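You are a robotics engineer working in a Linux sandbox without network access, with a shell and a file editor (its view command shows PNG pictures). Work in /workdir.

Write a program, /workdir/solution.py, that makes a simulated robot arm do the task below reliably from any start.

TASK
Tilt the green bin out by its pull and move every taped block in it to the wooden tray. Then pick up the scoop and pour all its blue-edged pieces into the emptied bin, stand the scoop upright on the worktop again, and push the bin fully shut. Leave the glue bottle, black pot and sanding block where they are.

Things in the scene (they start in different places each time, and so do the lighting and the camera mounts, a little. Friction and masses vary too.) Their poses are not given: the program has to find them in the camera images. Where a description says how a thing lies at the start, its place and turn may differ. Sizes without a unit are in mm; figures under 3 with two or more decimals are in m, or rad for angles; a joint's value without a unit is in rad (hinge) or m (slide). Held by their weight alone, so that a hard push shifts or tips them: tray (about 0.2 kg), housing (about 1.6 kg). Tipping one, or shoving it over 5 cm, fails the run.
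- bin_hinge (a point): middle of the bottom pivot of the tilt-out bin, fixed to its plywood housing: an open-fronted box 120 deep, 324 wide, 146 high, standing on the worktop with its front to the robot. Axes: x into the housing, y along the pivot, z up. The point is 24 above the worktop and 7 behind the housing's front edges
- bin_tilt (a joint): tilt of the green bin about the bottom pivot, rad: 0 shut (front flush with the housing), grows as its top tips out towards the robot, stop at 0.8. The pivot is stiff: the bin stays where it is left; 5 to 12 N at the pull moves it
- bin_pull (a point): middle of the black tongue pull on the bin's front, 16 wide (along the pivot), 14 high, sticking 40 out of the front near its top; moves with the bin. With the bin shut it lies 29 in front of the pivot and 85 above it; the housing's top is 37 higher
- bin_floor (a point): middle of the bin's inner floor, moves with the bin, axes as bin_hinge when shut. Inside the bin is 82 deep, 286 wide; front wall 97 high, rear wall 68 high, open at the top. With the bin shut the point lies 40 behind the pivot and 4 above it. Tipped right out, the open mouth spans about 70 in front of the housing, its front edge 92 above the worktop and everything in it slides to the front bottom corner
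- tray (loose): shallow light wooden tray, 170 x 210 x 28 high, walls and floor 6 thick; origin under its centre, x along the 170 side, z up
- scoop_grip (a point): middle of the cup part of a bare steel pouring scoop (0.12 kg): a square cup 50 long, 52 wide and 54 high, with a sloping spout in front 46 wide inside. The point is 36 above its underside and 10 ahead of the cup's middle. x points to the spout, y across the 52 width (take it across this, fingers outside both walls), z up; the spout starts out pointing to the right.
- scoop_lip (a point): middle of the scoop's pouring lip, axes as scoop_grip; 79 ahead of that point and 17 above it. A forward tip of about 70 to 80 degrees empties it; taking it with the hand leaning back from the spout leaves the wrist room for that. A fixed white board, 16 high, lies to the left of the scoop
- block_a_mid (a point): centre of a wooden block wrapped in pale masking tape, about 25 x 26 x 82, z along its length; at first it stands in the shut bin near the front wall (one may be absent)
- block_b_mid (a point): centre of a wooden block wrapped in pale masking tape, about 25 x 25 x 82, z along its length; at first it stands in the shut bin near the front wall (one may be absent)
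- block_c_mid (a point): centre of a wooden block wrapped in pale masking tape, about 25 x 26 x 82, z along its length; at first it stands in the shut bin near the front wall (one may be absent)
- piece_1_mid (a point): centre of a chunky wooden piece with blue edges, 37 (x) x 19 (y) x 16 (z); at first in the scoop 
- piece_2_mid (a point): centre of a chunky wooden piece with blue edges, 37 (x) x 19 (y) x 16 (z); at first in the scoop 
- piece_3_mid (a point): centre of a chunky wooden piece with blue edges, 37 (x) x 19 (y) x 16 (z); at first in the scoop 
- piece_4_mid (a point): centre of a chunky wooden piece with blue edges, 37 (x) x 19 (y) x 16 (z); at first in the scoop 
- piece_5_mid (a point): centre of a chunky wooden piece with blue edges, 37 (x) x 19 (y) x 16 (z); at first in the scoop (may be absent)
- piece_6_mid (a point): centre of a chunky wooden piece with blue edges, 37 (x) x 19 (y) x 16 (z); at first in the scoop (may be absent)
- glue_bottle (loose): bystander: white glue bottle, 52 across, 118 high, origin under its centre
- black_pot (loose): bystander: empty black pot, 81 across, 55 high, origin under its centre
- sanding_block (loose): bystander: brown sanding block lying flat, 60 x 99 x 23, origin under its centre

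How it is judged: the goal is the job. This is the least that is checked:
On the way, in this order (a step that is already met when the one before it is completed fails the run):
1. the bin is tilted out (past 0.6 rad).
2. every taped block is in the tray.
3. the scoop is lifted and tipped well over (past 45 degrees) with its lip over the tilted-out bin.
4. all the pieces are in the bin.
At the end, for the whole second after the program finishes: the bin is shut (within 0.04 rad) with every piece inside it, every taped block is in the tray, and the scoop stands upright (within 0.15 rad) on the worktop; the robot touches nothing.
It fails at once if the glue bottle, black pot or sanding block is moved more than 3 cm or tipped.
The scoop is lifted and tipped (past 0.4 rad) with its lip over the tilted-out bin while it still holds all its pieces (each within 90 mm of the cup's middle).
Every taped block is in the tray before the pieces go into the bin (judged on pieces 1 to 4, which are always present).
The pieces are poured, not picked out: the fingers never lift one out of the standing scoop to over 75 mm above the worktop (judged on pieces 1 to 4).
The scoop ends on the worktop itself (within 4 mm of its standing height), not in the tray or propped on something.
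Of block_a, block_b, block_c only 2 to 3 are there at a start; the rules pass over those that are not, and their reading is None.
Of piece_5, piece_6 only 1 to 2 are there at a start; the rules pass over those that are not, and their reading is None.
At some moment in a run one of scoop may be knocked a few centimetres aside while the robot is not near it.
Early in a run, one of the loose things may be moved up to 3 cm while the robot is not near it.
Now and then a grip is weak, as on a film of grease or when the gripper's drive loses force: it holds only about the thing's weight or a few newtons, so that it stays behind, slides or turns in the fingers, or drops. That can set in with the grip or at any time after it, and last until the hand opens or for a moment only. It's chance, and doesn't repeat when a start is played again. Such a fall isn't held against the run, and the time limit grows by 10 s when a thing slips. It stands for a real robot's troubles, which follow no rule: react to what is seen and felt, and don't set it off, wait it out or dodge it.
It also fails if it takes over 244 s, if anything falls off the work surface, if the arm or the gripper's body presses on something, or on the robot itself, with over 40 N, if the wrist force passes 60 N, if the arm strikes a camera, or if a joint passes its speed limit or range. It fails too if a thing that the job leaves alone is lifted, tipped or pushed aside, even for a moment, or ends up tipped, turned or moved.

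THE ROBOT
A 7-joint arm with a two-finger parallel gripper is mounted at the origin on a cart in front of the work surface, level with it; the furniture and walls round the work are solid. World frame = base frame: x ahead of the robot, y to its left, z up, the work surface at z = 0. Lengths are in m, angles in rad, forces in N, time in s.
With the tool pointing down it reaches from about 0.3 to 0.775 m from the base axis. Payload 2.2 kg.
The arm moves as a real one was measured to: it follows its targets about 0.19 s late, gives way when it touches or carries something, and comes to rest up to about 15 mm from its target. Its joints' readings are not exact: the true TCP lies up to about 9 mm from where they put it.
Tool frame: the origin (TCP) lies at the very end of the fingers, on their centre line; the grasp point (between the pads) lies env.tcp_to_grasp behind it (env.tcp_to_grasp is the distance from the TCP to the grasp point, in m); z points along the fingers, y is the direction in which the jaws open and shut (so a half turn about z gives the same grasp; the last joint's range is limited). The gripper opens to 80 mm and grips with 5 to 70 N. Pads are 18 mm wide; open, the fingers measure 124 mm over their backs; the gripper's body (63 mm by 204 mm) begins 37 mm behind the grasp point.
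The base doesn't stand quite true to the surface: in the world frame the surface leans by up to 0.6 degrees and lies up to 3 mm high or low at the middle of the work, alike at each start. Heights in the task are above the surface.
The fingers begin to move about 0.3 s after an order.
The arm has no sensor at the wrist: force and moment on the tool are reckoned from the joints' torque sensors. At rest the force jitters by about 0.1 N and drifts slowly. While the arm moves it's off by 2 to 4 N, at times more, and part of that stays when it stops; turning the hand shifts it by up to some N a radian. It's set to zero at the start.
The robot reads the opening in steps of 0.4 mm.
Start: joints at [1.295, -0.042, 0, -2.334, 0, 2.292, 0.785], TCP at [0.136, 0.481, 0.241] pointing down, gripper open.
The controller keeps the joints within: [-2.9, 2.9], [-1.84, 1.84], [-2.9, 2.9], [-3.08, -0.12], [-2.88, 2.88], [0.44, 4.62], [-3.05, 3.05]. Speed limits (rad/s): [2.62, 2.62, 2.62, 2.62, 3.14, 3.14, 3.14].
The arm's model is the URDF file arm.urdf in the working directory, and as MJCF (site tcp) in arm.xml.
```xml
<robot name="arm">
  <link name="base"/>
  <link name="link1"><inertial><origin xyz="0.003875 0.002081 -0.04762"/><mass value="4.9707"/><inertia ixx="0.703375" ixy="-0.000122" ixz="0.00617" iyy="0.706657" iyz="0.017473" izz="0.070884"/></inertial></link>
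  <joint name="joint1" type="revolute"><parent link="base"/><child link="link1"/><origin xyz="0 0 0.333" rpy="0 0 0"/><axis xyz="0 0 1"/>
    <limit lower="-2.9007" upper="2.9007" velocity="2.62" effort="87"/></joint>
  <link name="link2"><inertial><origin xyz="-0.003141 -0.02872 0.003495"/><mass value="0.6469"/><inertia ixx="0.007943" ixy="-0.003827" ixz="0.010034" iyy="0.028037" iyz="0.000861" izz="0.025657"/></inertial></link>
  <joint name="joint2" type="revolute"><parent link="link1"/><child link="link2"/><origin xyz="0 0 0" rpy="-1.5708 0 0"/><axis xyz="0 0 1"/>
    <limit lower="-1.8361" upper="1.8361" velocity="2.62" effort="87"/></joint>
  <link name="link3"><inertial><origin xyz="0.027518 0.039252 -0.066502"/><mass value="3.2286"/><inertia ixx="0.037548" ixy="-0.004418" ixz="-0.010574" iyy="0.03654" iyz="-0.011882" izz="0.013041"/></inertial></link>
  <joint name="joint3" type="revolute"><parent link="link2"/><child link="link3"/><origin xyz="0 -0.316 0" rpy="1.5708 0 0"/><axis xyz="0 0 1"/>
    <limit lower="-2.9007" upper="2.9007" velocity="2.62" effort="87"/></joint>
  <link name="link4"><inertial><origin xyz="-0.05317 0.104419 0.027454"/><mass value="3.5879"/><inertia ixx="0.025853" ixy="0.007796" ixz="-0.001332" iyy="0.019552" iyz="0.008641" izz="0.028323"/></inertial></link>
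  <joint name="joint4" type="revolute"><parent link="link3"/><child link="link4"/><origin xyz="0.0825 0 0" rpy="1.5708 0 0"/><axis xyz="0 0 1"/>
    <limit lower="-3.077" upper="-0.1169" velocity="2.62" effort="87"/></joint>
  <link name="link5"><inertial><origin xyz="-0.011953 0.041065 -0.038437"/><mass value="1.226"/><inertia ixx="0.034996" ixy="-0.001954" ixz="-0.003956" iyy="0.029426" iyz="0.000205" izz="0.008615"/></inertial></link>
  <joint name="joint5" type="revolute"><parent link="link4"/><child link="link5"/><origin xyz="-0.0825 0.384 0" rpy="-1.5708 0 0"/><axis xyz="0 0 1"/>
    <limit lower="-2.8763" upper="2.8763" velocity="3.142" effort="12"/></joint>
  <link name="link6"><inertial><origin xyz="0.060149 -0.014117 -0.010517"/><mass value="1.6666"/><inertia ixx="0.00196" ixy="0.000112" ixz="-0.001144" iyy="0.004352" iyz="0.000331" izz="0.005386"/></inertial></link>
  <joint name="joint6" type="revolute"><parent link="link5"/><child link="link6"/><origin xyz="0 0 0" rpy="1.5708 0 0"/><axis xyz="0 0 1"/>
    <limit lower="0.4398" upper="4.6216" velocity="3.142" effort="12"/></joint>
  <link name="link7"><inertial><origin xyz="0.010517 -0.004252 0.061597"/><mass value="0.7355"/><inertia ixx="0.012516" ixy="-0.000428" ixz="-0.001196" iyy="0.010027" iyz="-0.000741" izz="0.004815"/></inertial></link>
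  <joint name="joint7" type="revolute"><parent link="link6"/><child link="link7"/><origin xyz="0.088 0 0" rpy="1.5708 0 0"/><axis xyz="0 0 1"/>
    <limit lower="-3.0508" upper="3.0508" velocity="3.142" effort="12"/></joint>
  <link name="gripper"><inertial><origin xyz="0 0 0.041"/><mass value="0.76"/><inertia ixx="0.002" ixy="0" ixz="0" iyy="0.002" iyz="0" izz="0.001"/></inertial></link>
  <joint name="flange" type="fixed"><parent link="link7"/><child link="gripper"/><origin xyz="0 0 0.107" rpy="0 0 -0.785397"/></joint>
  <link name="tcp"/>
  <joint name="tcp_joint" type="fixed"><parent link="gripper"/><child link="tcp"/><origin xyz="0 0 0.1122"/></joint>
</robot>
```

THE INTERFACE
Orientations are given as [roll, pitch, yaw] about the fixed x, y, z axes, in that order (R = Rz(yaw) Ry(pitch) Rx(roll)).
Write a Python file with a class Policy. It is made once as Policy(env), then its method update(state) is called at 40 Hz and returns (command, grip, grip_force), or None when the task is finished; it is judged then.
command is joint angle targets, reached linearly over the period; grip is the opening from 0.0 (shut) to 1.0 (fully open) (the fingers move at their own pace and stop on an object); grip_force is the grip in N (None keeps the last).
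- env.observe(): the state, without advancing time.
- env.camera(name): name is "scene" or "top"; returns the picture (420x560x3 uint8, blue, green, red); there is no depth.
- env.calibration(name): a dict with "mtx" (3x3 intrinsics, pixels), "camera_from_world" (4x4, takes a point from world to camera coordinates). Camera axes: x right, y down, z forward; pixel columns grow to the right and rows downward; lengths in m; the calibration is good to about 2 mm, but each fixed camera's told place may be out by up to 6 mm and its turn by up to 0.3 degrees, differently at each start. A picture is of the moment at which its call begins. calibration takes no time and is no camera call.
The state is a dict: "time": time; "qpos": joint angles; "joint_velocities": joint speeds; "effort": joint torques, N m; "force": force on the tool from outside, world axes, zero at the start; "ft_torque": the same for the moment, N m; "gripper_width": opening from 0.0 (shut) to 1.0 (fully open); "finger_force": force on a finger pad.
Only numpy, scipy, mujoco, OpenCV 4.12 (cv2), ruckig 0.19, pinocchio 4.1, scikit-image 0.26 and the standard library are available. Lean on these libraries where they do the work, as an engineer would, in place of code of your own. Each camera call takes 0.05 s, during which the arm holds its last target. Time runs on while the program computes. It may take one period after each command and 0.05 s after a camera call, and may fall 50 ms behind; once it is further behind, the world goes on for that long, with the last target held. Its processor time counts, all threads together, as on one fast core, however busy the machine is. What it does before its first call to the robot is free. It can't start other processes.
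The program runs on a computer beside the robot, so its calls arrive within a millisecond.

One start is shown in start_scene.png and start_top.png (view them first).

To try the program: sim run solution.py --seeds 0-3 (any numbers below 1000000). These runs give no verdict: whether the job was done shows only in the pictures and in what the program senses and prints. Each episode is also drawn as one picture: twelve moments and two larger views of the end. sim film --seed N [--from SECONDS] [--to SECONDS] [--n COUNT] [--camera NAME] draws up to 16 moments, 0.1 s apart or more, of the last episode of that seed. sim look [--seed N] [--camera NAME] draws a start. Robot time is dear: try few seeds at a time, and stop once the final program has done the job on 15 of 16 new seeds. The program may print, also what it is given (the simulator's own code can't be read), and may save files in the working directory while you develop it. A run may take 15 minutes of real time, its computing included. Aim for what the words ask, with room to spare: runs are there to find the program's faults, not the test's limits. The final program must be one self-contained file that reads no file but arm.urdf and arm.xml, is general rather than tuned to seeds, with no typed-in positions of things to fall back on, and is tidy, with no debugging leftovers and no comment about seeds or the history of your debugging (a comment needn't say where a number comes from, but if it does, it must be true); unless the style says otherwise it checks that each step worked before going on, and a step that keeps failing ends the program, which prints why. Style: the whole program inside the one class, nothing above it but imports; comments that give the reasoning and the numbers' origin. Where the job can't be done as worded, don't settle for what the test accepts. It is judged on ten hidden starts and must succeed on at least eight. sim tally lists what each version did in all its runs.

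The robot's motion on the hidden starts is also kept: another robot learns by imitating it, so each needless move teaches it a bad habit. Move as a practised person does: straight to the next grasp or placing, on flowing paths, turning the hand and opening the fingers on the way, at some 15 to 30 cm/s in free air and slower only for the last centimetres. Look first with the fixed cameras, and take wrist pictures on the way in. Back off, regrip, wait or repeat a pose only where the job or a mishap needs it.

View /workdir/start_scene.png

View /workdir/start_top.png

```bash
cd /workdir; ls -la; cat arm.xml; sim --help; nproc; python3 -V
```

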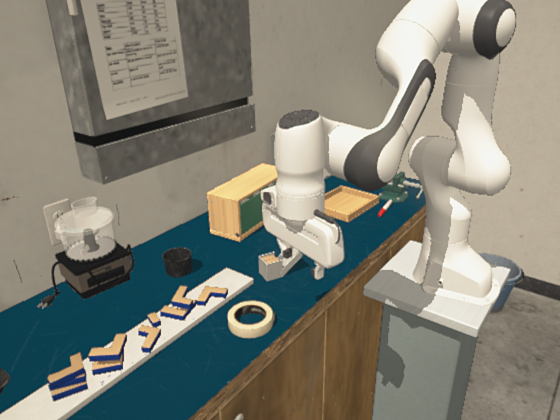

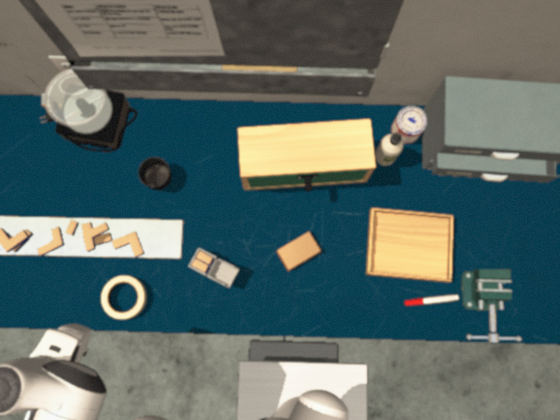

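```text
total 692
drwxr-xr-x  3 agent agent   4096 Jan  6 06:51 .
drwxr-xr-x 23 root  root    4096 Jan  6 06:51 ..
-rw-r--r--  1 agent agent   3568 Jan  1  1970 arm.urdf
-rw-r--r--  1 agent agent   2538 Jan  1  1970 arm.xml
drwxr-xr-x  2 agent agent   4096 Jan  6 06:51 pics
-rw-r--r--  1 agent agent 308793 Jan  1  1970 start_scene.png
-rw-r--r--  1 agent agent 374233 Jan  1  1970 start_top.png
<mujoco model="arm">
  <compiler angle="radian" eulerseq="XYZ"/>
  <worldbody>
    <body name="link1" pos="0 0 0.333" euler="0 0 0">
      <joint name="joint1" axis="0 0 1" range="-2.9007 2.9007" armature="0.175"/>
      <inertial pos="0.003875 0.002081 -0.04762" mass="4.9707" fullinertia="0.703375 0.706657 0.070884 -0.000122 0.00617 0.017473"/>
      <body name="link2" pos="0 0 0" euler="-1.5708 0 0">
        <joint name="joint2" axis="0 0 1" range="-1.8361 1.8361" armature="0.14"/>
        <inertial pos="-0.003141 -0.02872 0.003495" mass="0.6469" fullinertia="0.007943 0.028037 0.025657 -0.003827 0.010034 0.000861"/>
        <body name="link3" pos="0 -0.316 0" euler="1.5708 0 0">
          <joint name="joint3" axis="0 0 1" range="-2.9007 2.9007" armature="0.111"/>
          <inertial pos="0.027518 0.039252 -0.066502" mass="3.2286" fullinertia="0.037548 0.03654 0.013041 -0.004418 -0.010574 -0.011882"/>
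          <body name="link4" pos="0.0825 0 0" euler="1.5708 0 0">
            <joint name="joint4" axis="0 0 1" range="-3.077 -0.1169" armature="0.136"/>
            <inertial pos="-0.05317 0.104419 0.027454" mass="3.5879" fullinertia="0.025853 0.019552 0.028323 0.007796 -0.001332 0.008641"/>
            <body name="link5" pos="-0.0825 0.384 0" euler="-1.5708 0 0">
              <joint name="joint5" axis="0 0 1" range="-2.8763 2.8763" armature="0.0451"/>
              <inertial pos="-0.011953 0.041065 -0.038437" mass="1.226" fullinertia="0.034996 0.029426 0.008615 -0.001954 -0.003956 0.000205"/>
              <body name="link6" pos="0 0 0" euler="1.5708 0 0">
                <joint name="joint6" axis="0 0 1" range="0.4398 4.6216" armature="0.0313"/>
                <inertial pos="0.060149 -0.014117 -0.010517" mass="1.6666" fullinertia="0.00196 0.004352 0.005386 0.000112 -0.001144 0.000331"/>
                <body name="link7" pos="0.088 0 0" euler="1.5708 0 0">
                  <joint name="joint7" axis="0 0 1" range="-3.0508 3.0508" armature="0.0281"/>
                  <inertial pos="0.010517 -0.004252 0.061597" mass="0.7355" fullinertia="0.012516 0.010027 0.004815 -0.000428 -0.001196 -0.000741"/>
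                  <body name="gripper" pos="0 0 0.107" euler="0 0 -0.785397">
                    <inertial pos="0 0 0.041" mass="0.76" diaginertia="0.002 0.002 0.001"/>
                    <site name="tcp" pos="0 0 0.1122"/>
                  </body>
                </body>
              </body>
            </body>
          </body>
        </body>
      </body>
    </body>
  </worldbody>
</mujoco>usage: sim [-h] {run,look,film,tally} ...

positional arguments:
  {run,look,film,tally}

options:
  -h, --help            show this help message and exit
4
Python 3.13.15
```

```bash
cd /workdir; for c in run look film tally; do sim $c --help; done; for s in 0 1 2 3 4 5; do sim look --seed $s; done; ls pics
```

```text
usage: sim run [-h] [--seeds SEEDS] [--film] program

positional arguments:
  program

options:
  -h, --help     show this help message and exit
  --seeds SEEDS
  --film
usage: sim look [-h] [--seed SEED] [--camera CAMERA]

options:
  -h, --help       show this help message and exit
  --seed SEED
  --camera CAMERA
usage: sim film [-h] [--seed SEED] [--from START] [--to STOP] [--n N]
                [--camera CAMERA]

options:
  -h, --help       show this help message and exit
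  --seed SEED
  --from START
  --to STOP
  --n N
  --camera CAMERA
usage: sim tally [-h] [program]

positional arguments:
  program

options:
  -h, --help  show this help message and exit
picture: /workdir/pics/look_1.png
picture: /workdir/pics/look_2.png
picture: /workdir/pics/look_3.png
picture: /workdir/pics/look_4.png
picture: /workdir/pics/look_5.png
picture: /workdir/pics/look_6.png
look_1.png
look_2.png
look_3.png
look_4.png
look_5.png
look_6.png
```

View /workdir/pics/look_1.png

```bash
cd /workdir; python3 -c "
import cv2
print(cv2.imread('pics/look_1.png').shape)"; pip list 2>/dev/null
```

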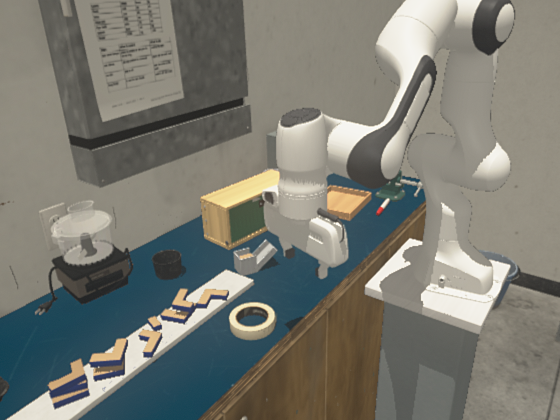

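```text
(420, 560, 3)
```

```bash
cd /workdir; mkdir -p dev d; cat > dev/probe.py <<'E'
import numpy as np, cv2, pickle, os, glob
class Policy:
    def __init__(s, env):
        s.env=env
    def update(s, st):
        e=s.env
        d={'st':st,'t2g':e.tcp_to_grasp}
        for c in ('scene','top'):
            d[c]=[e.camera(c) for _ in range(2)]; d['c'+c]=e.calibration(c)
        import hashlib
        h=hashlib.md5(np.asarray(d['ctop']['camera_from_world']).tobytes()).hexdigest()[:6]
        pickle.dump(d,open(f'/workdir/d/start_{h}.pkl','wb'))
        print(h, st, d['t2g'], d['ctop'], d['cscene'], [a for a in dir(e) if a[0]!='_'])
        return None
E
time sim run dev/probe.py --seeds 0-1; ls d pics
```

```text
seed 0: ran (1.5 s)
  peaks (forces smoothed over 0.04 s; joint_speed as a share of its limit): {'wrist_N': 0.05, 'joint_speed': 0.0}
  printed:
    e7cc64 {'time': 0.0, 'qpos': array([ 1.29488057e+00, -4.28213782e-02,  9.35376440e-05, -2.33353789e+00,
           -1.97215989e-07,  2.29244668e+00,  7.85405167e-01]), 'joint_velocities': array([-0.00361612, -0.00173323, -0.00314102, -0.0002167 ,  0.00167064,
            0.00568085,  0.00062715]), 'effort': array([-1.25130174e-01, -2.66407133e+01, -1.60117895e-01,  2.04390003e+01,
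            4.68426732e-01,  2.18094715e+00,  8.39347697e-03]), 'force': array([0., 0., 0.]), 'ft_torque': array([-0.00315454, -0.00204047, -0.00474493]), 'finger_force': 0.0, 'gripper_width': 0.9984223602484472} 0.0088 {'mtx': array([[542.65452998,   0.        , 278.20282686],
           [  0.        , 542.65452998, 208.9136726 ],
           [  0.        ,   0.        ,   1.        ]]), 'camera_from_world': array([[ 0.00257242, -0.9999813 , -0.00554738,  0.08064939],
           [-0.98188568, -0.00147479, -0.18946857,  0.52355657],
           [ 0.18945684,  0.00593429, -0.98187112,  1.30876055],
           [ 0.        ,  0.        ,  0.        ,  1.        ]])} {'mtx': array([[463.43565345,   0.        , 282.74674405],
           [  0.        , 463.43565345, 212.1879413 ],
           [  0.        ,   0.        ,   1.        ]]), 'camera_from_world': array([[-0.81925568, -0.57282769, -0.02624071,  0.42418435],
           [-0.22979653,  0.36989168, -0.90020759,  0.16986172],
           [ 0.52537005, -0.73147015, -0.43466967,  1.2783375 ],
           [ 0.        ,  0.        ,  0.        ,  1.        ]])} ['Unreachable', 'calibration', 'camera', 'observe', 'tcp_to_grasp']
seed 1: ran (1.5 s)
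  peaks (forces smoothed over 0.04 s; joint_speed as a share of its limit): {'wrist_N': 0.05, 'joint_speed': 0.0}
  printed:
    fe096e {'time': 0.0, 'qpos': array([ 1.29488381e+00, -4.28184080e-02,  8.90177897e-05, -2.33354112e+00,
            7.18325024e-07,  2.29245525e+00,  7.85398761e-01]), 'joint_velocities': array([-0.00309466, -0.0004089 ,  0.00366249,  0.00286826,  0.00211827,
            0.00297404,  0.00164879]), 'effort': array([-1.23521215e-01, -2.66287411e+01, -1.54362429e-01,  2.04532518e+01,
            4.79091402e-01,  2.18554530e+00,  8.20602476e-03]), 'force': array([0., 0., 0.]), 'ft_torque': array([ 0.00468235, -0.01071299,  0.00316955]), 'finger_force': 0.0, 'gripper_width': 0.9984223602484472} 0.0088 {'mtx': array([[542.65452998,   0.        , 278.20282686],
           [  0.        , 542.65452998, 208.9136726 ],
           [  0.        ,   0.        ,   1.        ]]), 'camera_from_world': array([[-1.90525656e-02, -9.99808853e-01, -4.38828201e-03,
             7.41048929e-02],
           [-9.86055086e-01,  1.95158653e-02, -1.65270987e-01,
             4.88834079e-01],
           [ 1.65325037e-01,  1.17825147e-03, -9.86238432e-01,
             1.31712156e+00],
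           [ 0.00000000e+00,  0.00000000e+00,  0.00000000e+00,
             1.00000000e+00]])} {'mtx': array([[463.43565345,   0.        , 282.74674405],
           [  0.        , 463.43565345, 212.1879413 ],
           [  0.        ,   0.        ,   1.        ]]), 'camera_from_world': array([[-0.79964024, -0.60043243, -0.00750828,  0.47106288],
           [-0.25680858,  0.35326011, -0.89958693,  0.18042529],
           [ 0.54279355, -0.71741772, -0.4366772 ,  1.27468092],
           [ 0.        ,  0.        ,  0.        ,  1.        ]])} ['Unreachable', 'calibration', 'camera', 'observe', 'tcp_to_grasp']
2 run
d:
start_e7cc64.pkl
start_fe096e.pkl

pics:
look_1.png
look_2.png
look_3.png
look_4.png
look_5.png
look_6.png

real	0m12.321s
user	0m0.045s
sys	0m0.034s
```

```bash
cd /workdir; for s in 0 1 2 3 4 5 6 7 8 9 10 11; do sim look --seed $s --camera top; done; ls pics; python3 -c "
import cv2,numpy as np
ims=[cv2.imread(f'pics/look_{i}.png')[60:370,110:500] for i in range(7,19)]
cv2.imwrite('d/m.png',np.vstack([np.hstack(ims[i*4:i*4+4]) for i in range(3)]))"
```

View /workdir/d/m.png

```text
picture: /workdir/pics/look_7.png
picture: /workdir/pics/look_8.png
picture: /workdir/pics/look_9.png
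picture: /workdir/pics/look_10.png
picture: /workdir/pics/look_11.png
picture: /workdir/pics/look_12.png
picture: /workdir/pics/look_13.png
picture: /workdir/pics/look_14.png
picture: /workdir/pics/look_15.png
picture: /workdir/pics/look_16.png
picture: /workdir/pics/look_17.png
picture: /workdir/pics/look_18.png
look_1.png
look_10.png
look_11.png
look_12.png
look_13.png
look_14.png
look_15.png
look_16.png
look_17.png
look_18.png
look_2.png
look_3.png
look_4.png
look_5.png
look_6.png
look_7.png
look_8.png
look_9.png
```

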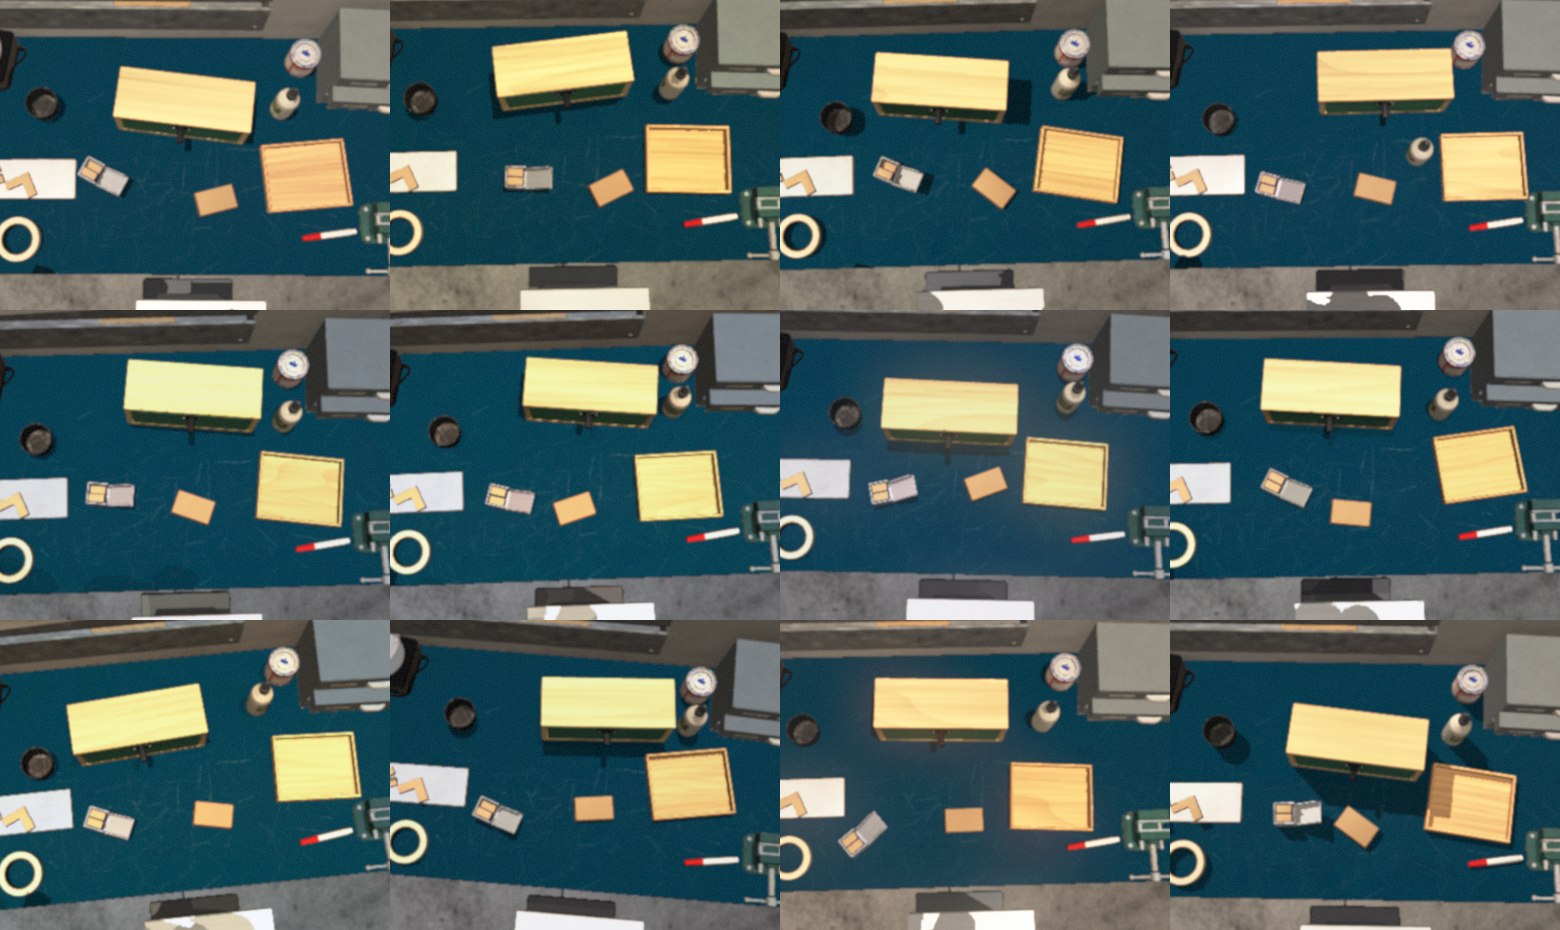

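```bash
cd /workdir; sed -i 's/print(h.*/print(h)/' dev/probe.py; sim run dev/probe.py --seeds 0-23 > d/probe.log; python3 - <<'E'
import re,os
t=open('d/probe.log').read()
for s,h in re.findall(r'seed (\d+):.*?printed:\s+(\w+)',t,re.S):
    os.rename(f'd/start_{h}.pkl',f'd/s{s}.pkl')
import pickle,cv2,numpy as np
d=pickle.load(open('d/s0.pkl','rb'))
a=cv2.resize(d['top'][0][110:290,170:480],None,fx=4,fy=4,interpolation=cv2.INTER_CUBIC)
b=cv2.resize(d['scene'][0][150:300,130:440],None,fx=4,fy=4,interpolation=cv2.INTER_CUBIC)
cv2.imwrite('d/m.png',np.vstack([a,b]))
print(np.std(d['top'][0].astype(float)-d['top'][1]),np.std(d['scene'][0].astype(float)-d['scene'][1]))
for s in range(6):
  d=pickle.load(open(f'd/s{s}.pkl','rb'))
  print([np.linalg.inv(d[c]['camera_from_world'])[:3,3].round(3) for c in('ctop','cscene')])
E
ls d
```

View /workdir/d/m.png

```text
3.632203562368903 0.8523277449108307
[array([0.266, 0.074, 1.385]), array([-0.285,  1.115,  0.72 ])]
[array([0.266, 0.063, 1.38 ]), array([-0.269,  1.134,  0.722])]
[array([0.252, 0.055, 1.409]), array([-0.29 ,  1.115,  0.728])]
[array([0.267, 0.055, 1.404]), array([-0.28 ,  1.126,  0.733])]
[array([0.268, 0.061, 1.377]), array([-0.274,  1.137,  0.744])]
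[array([0.242, 0.061, 1.407]), array([-0.278,  1.143,  0.721])]
m.png
probe.log
s0.pkl
s1.pkl
s10.pkl
s11.pkl
s12.pkl
s13.pkl
s14.pkl
s15.pkl
s16.pkl
s17.pkl
s18.pkl
s19.pkl
s2.pkl
s20.pkl
s21.pkl
s22.pkl
s23.pkl
s3.pkl
s4.pkl
s5.pkl
s6.pkl
s7.pkl
s8.pkl
s9.pkl
```

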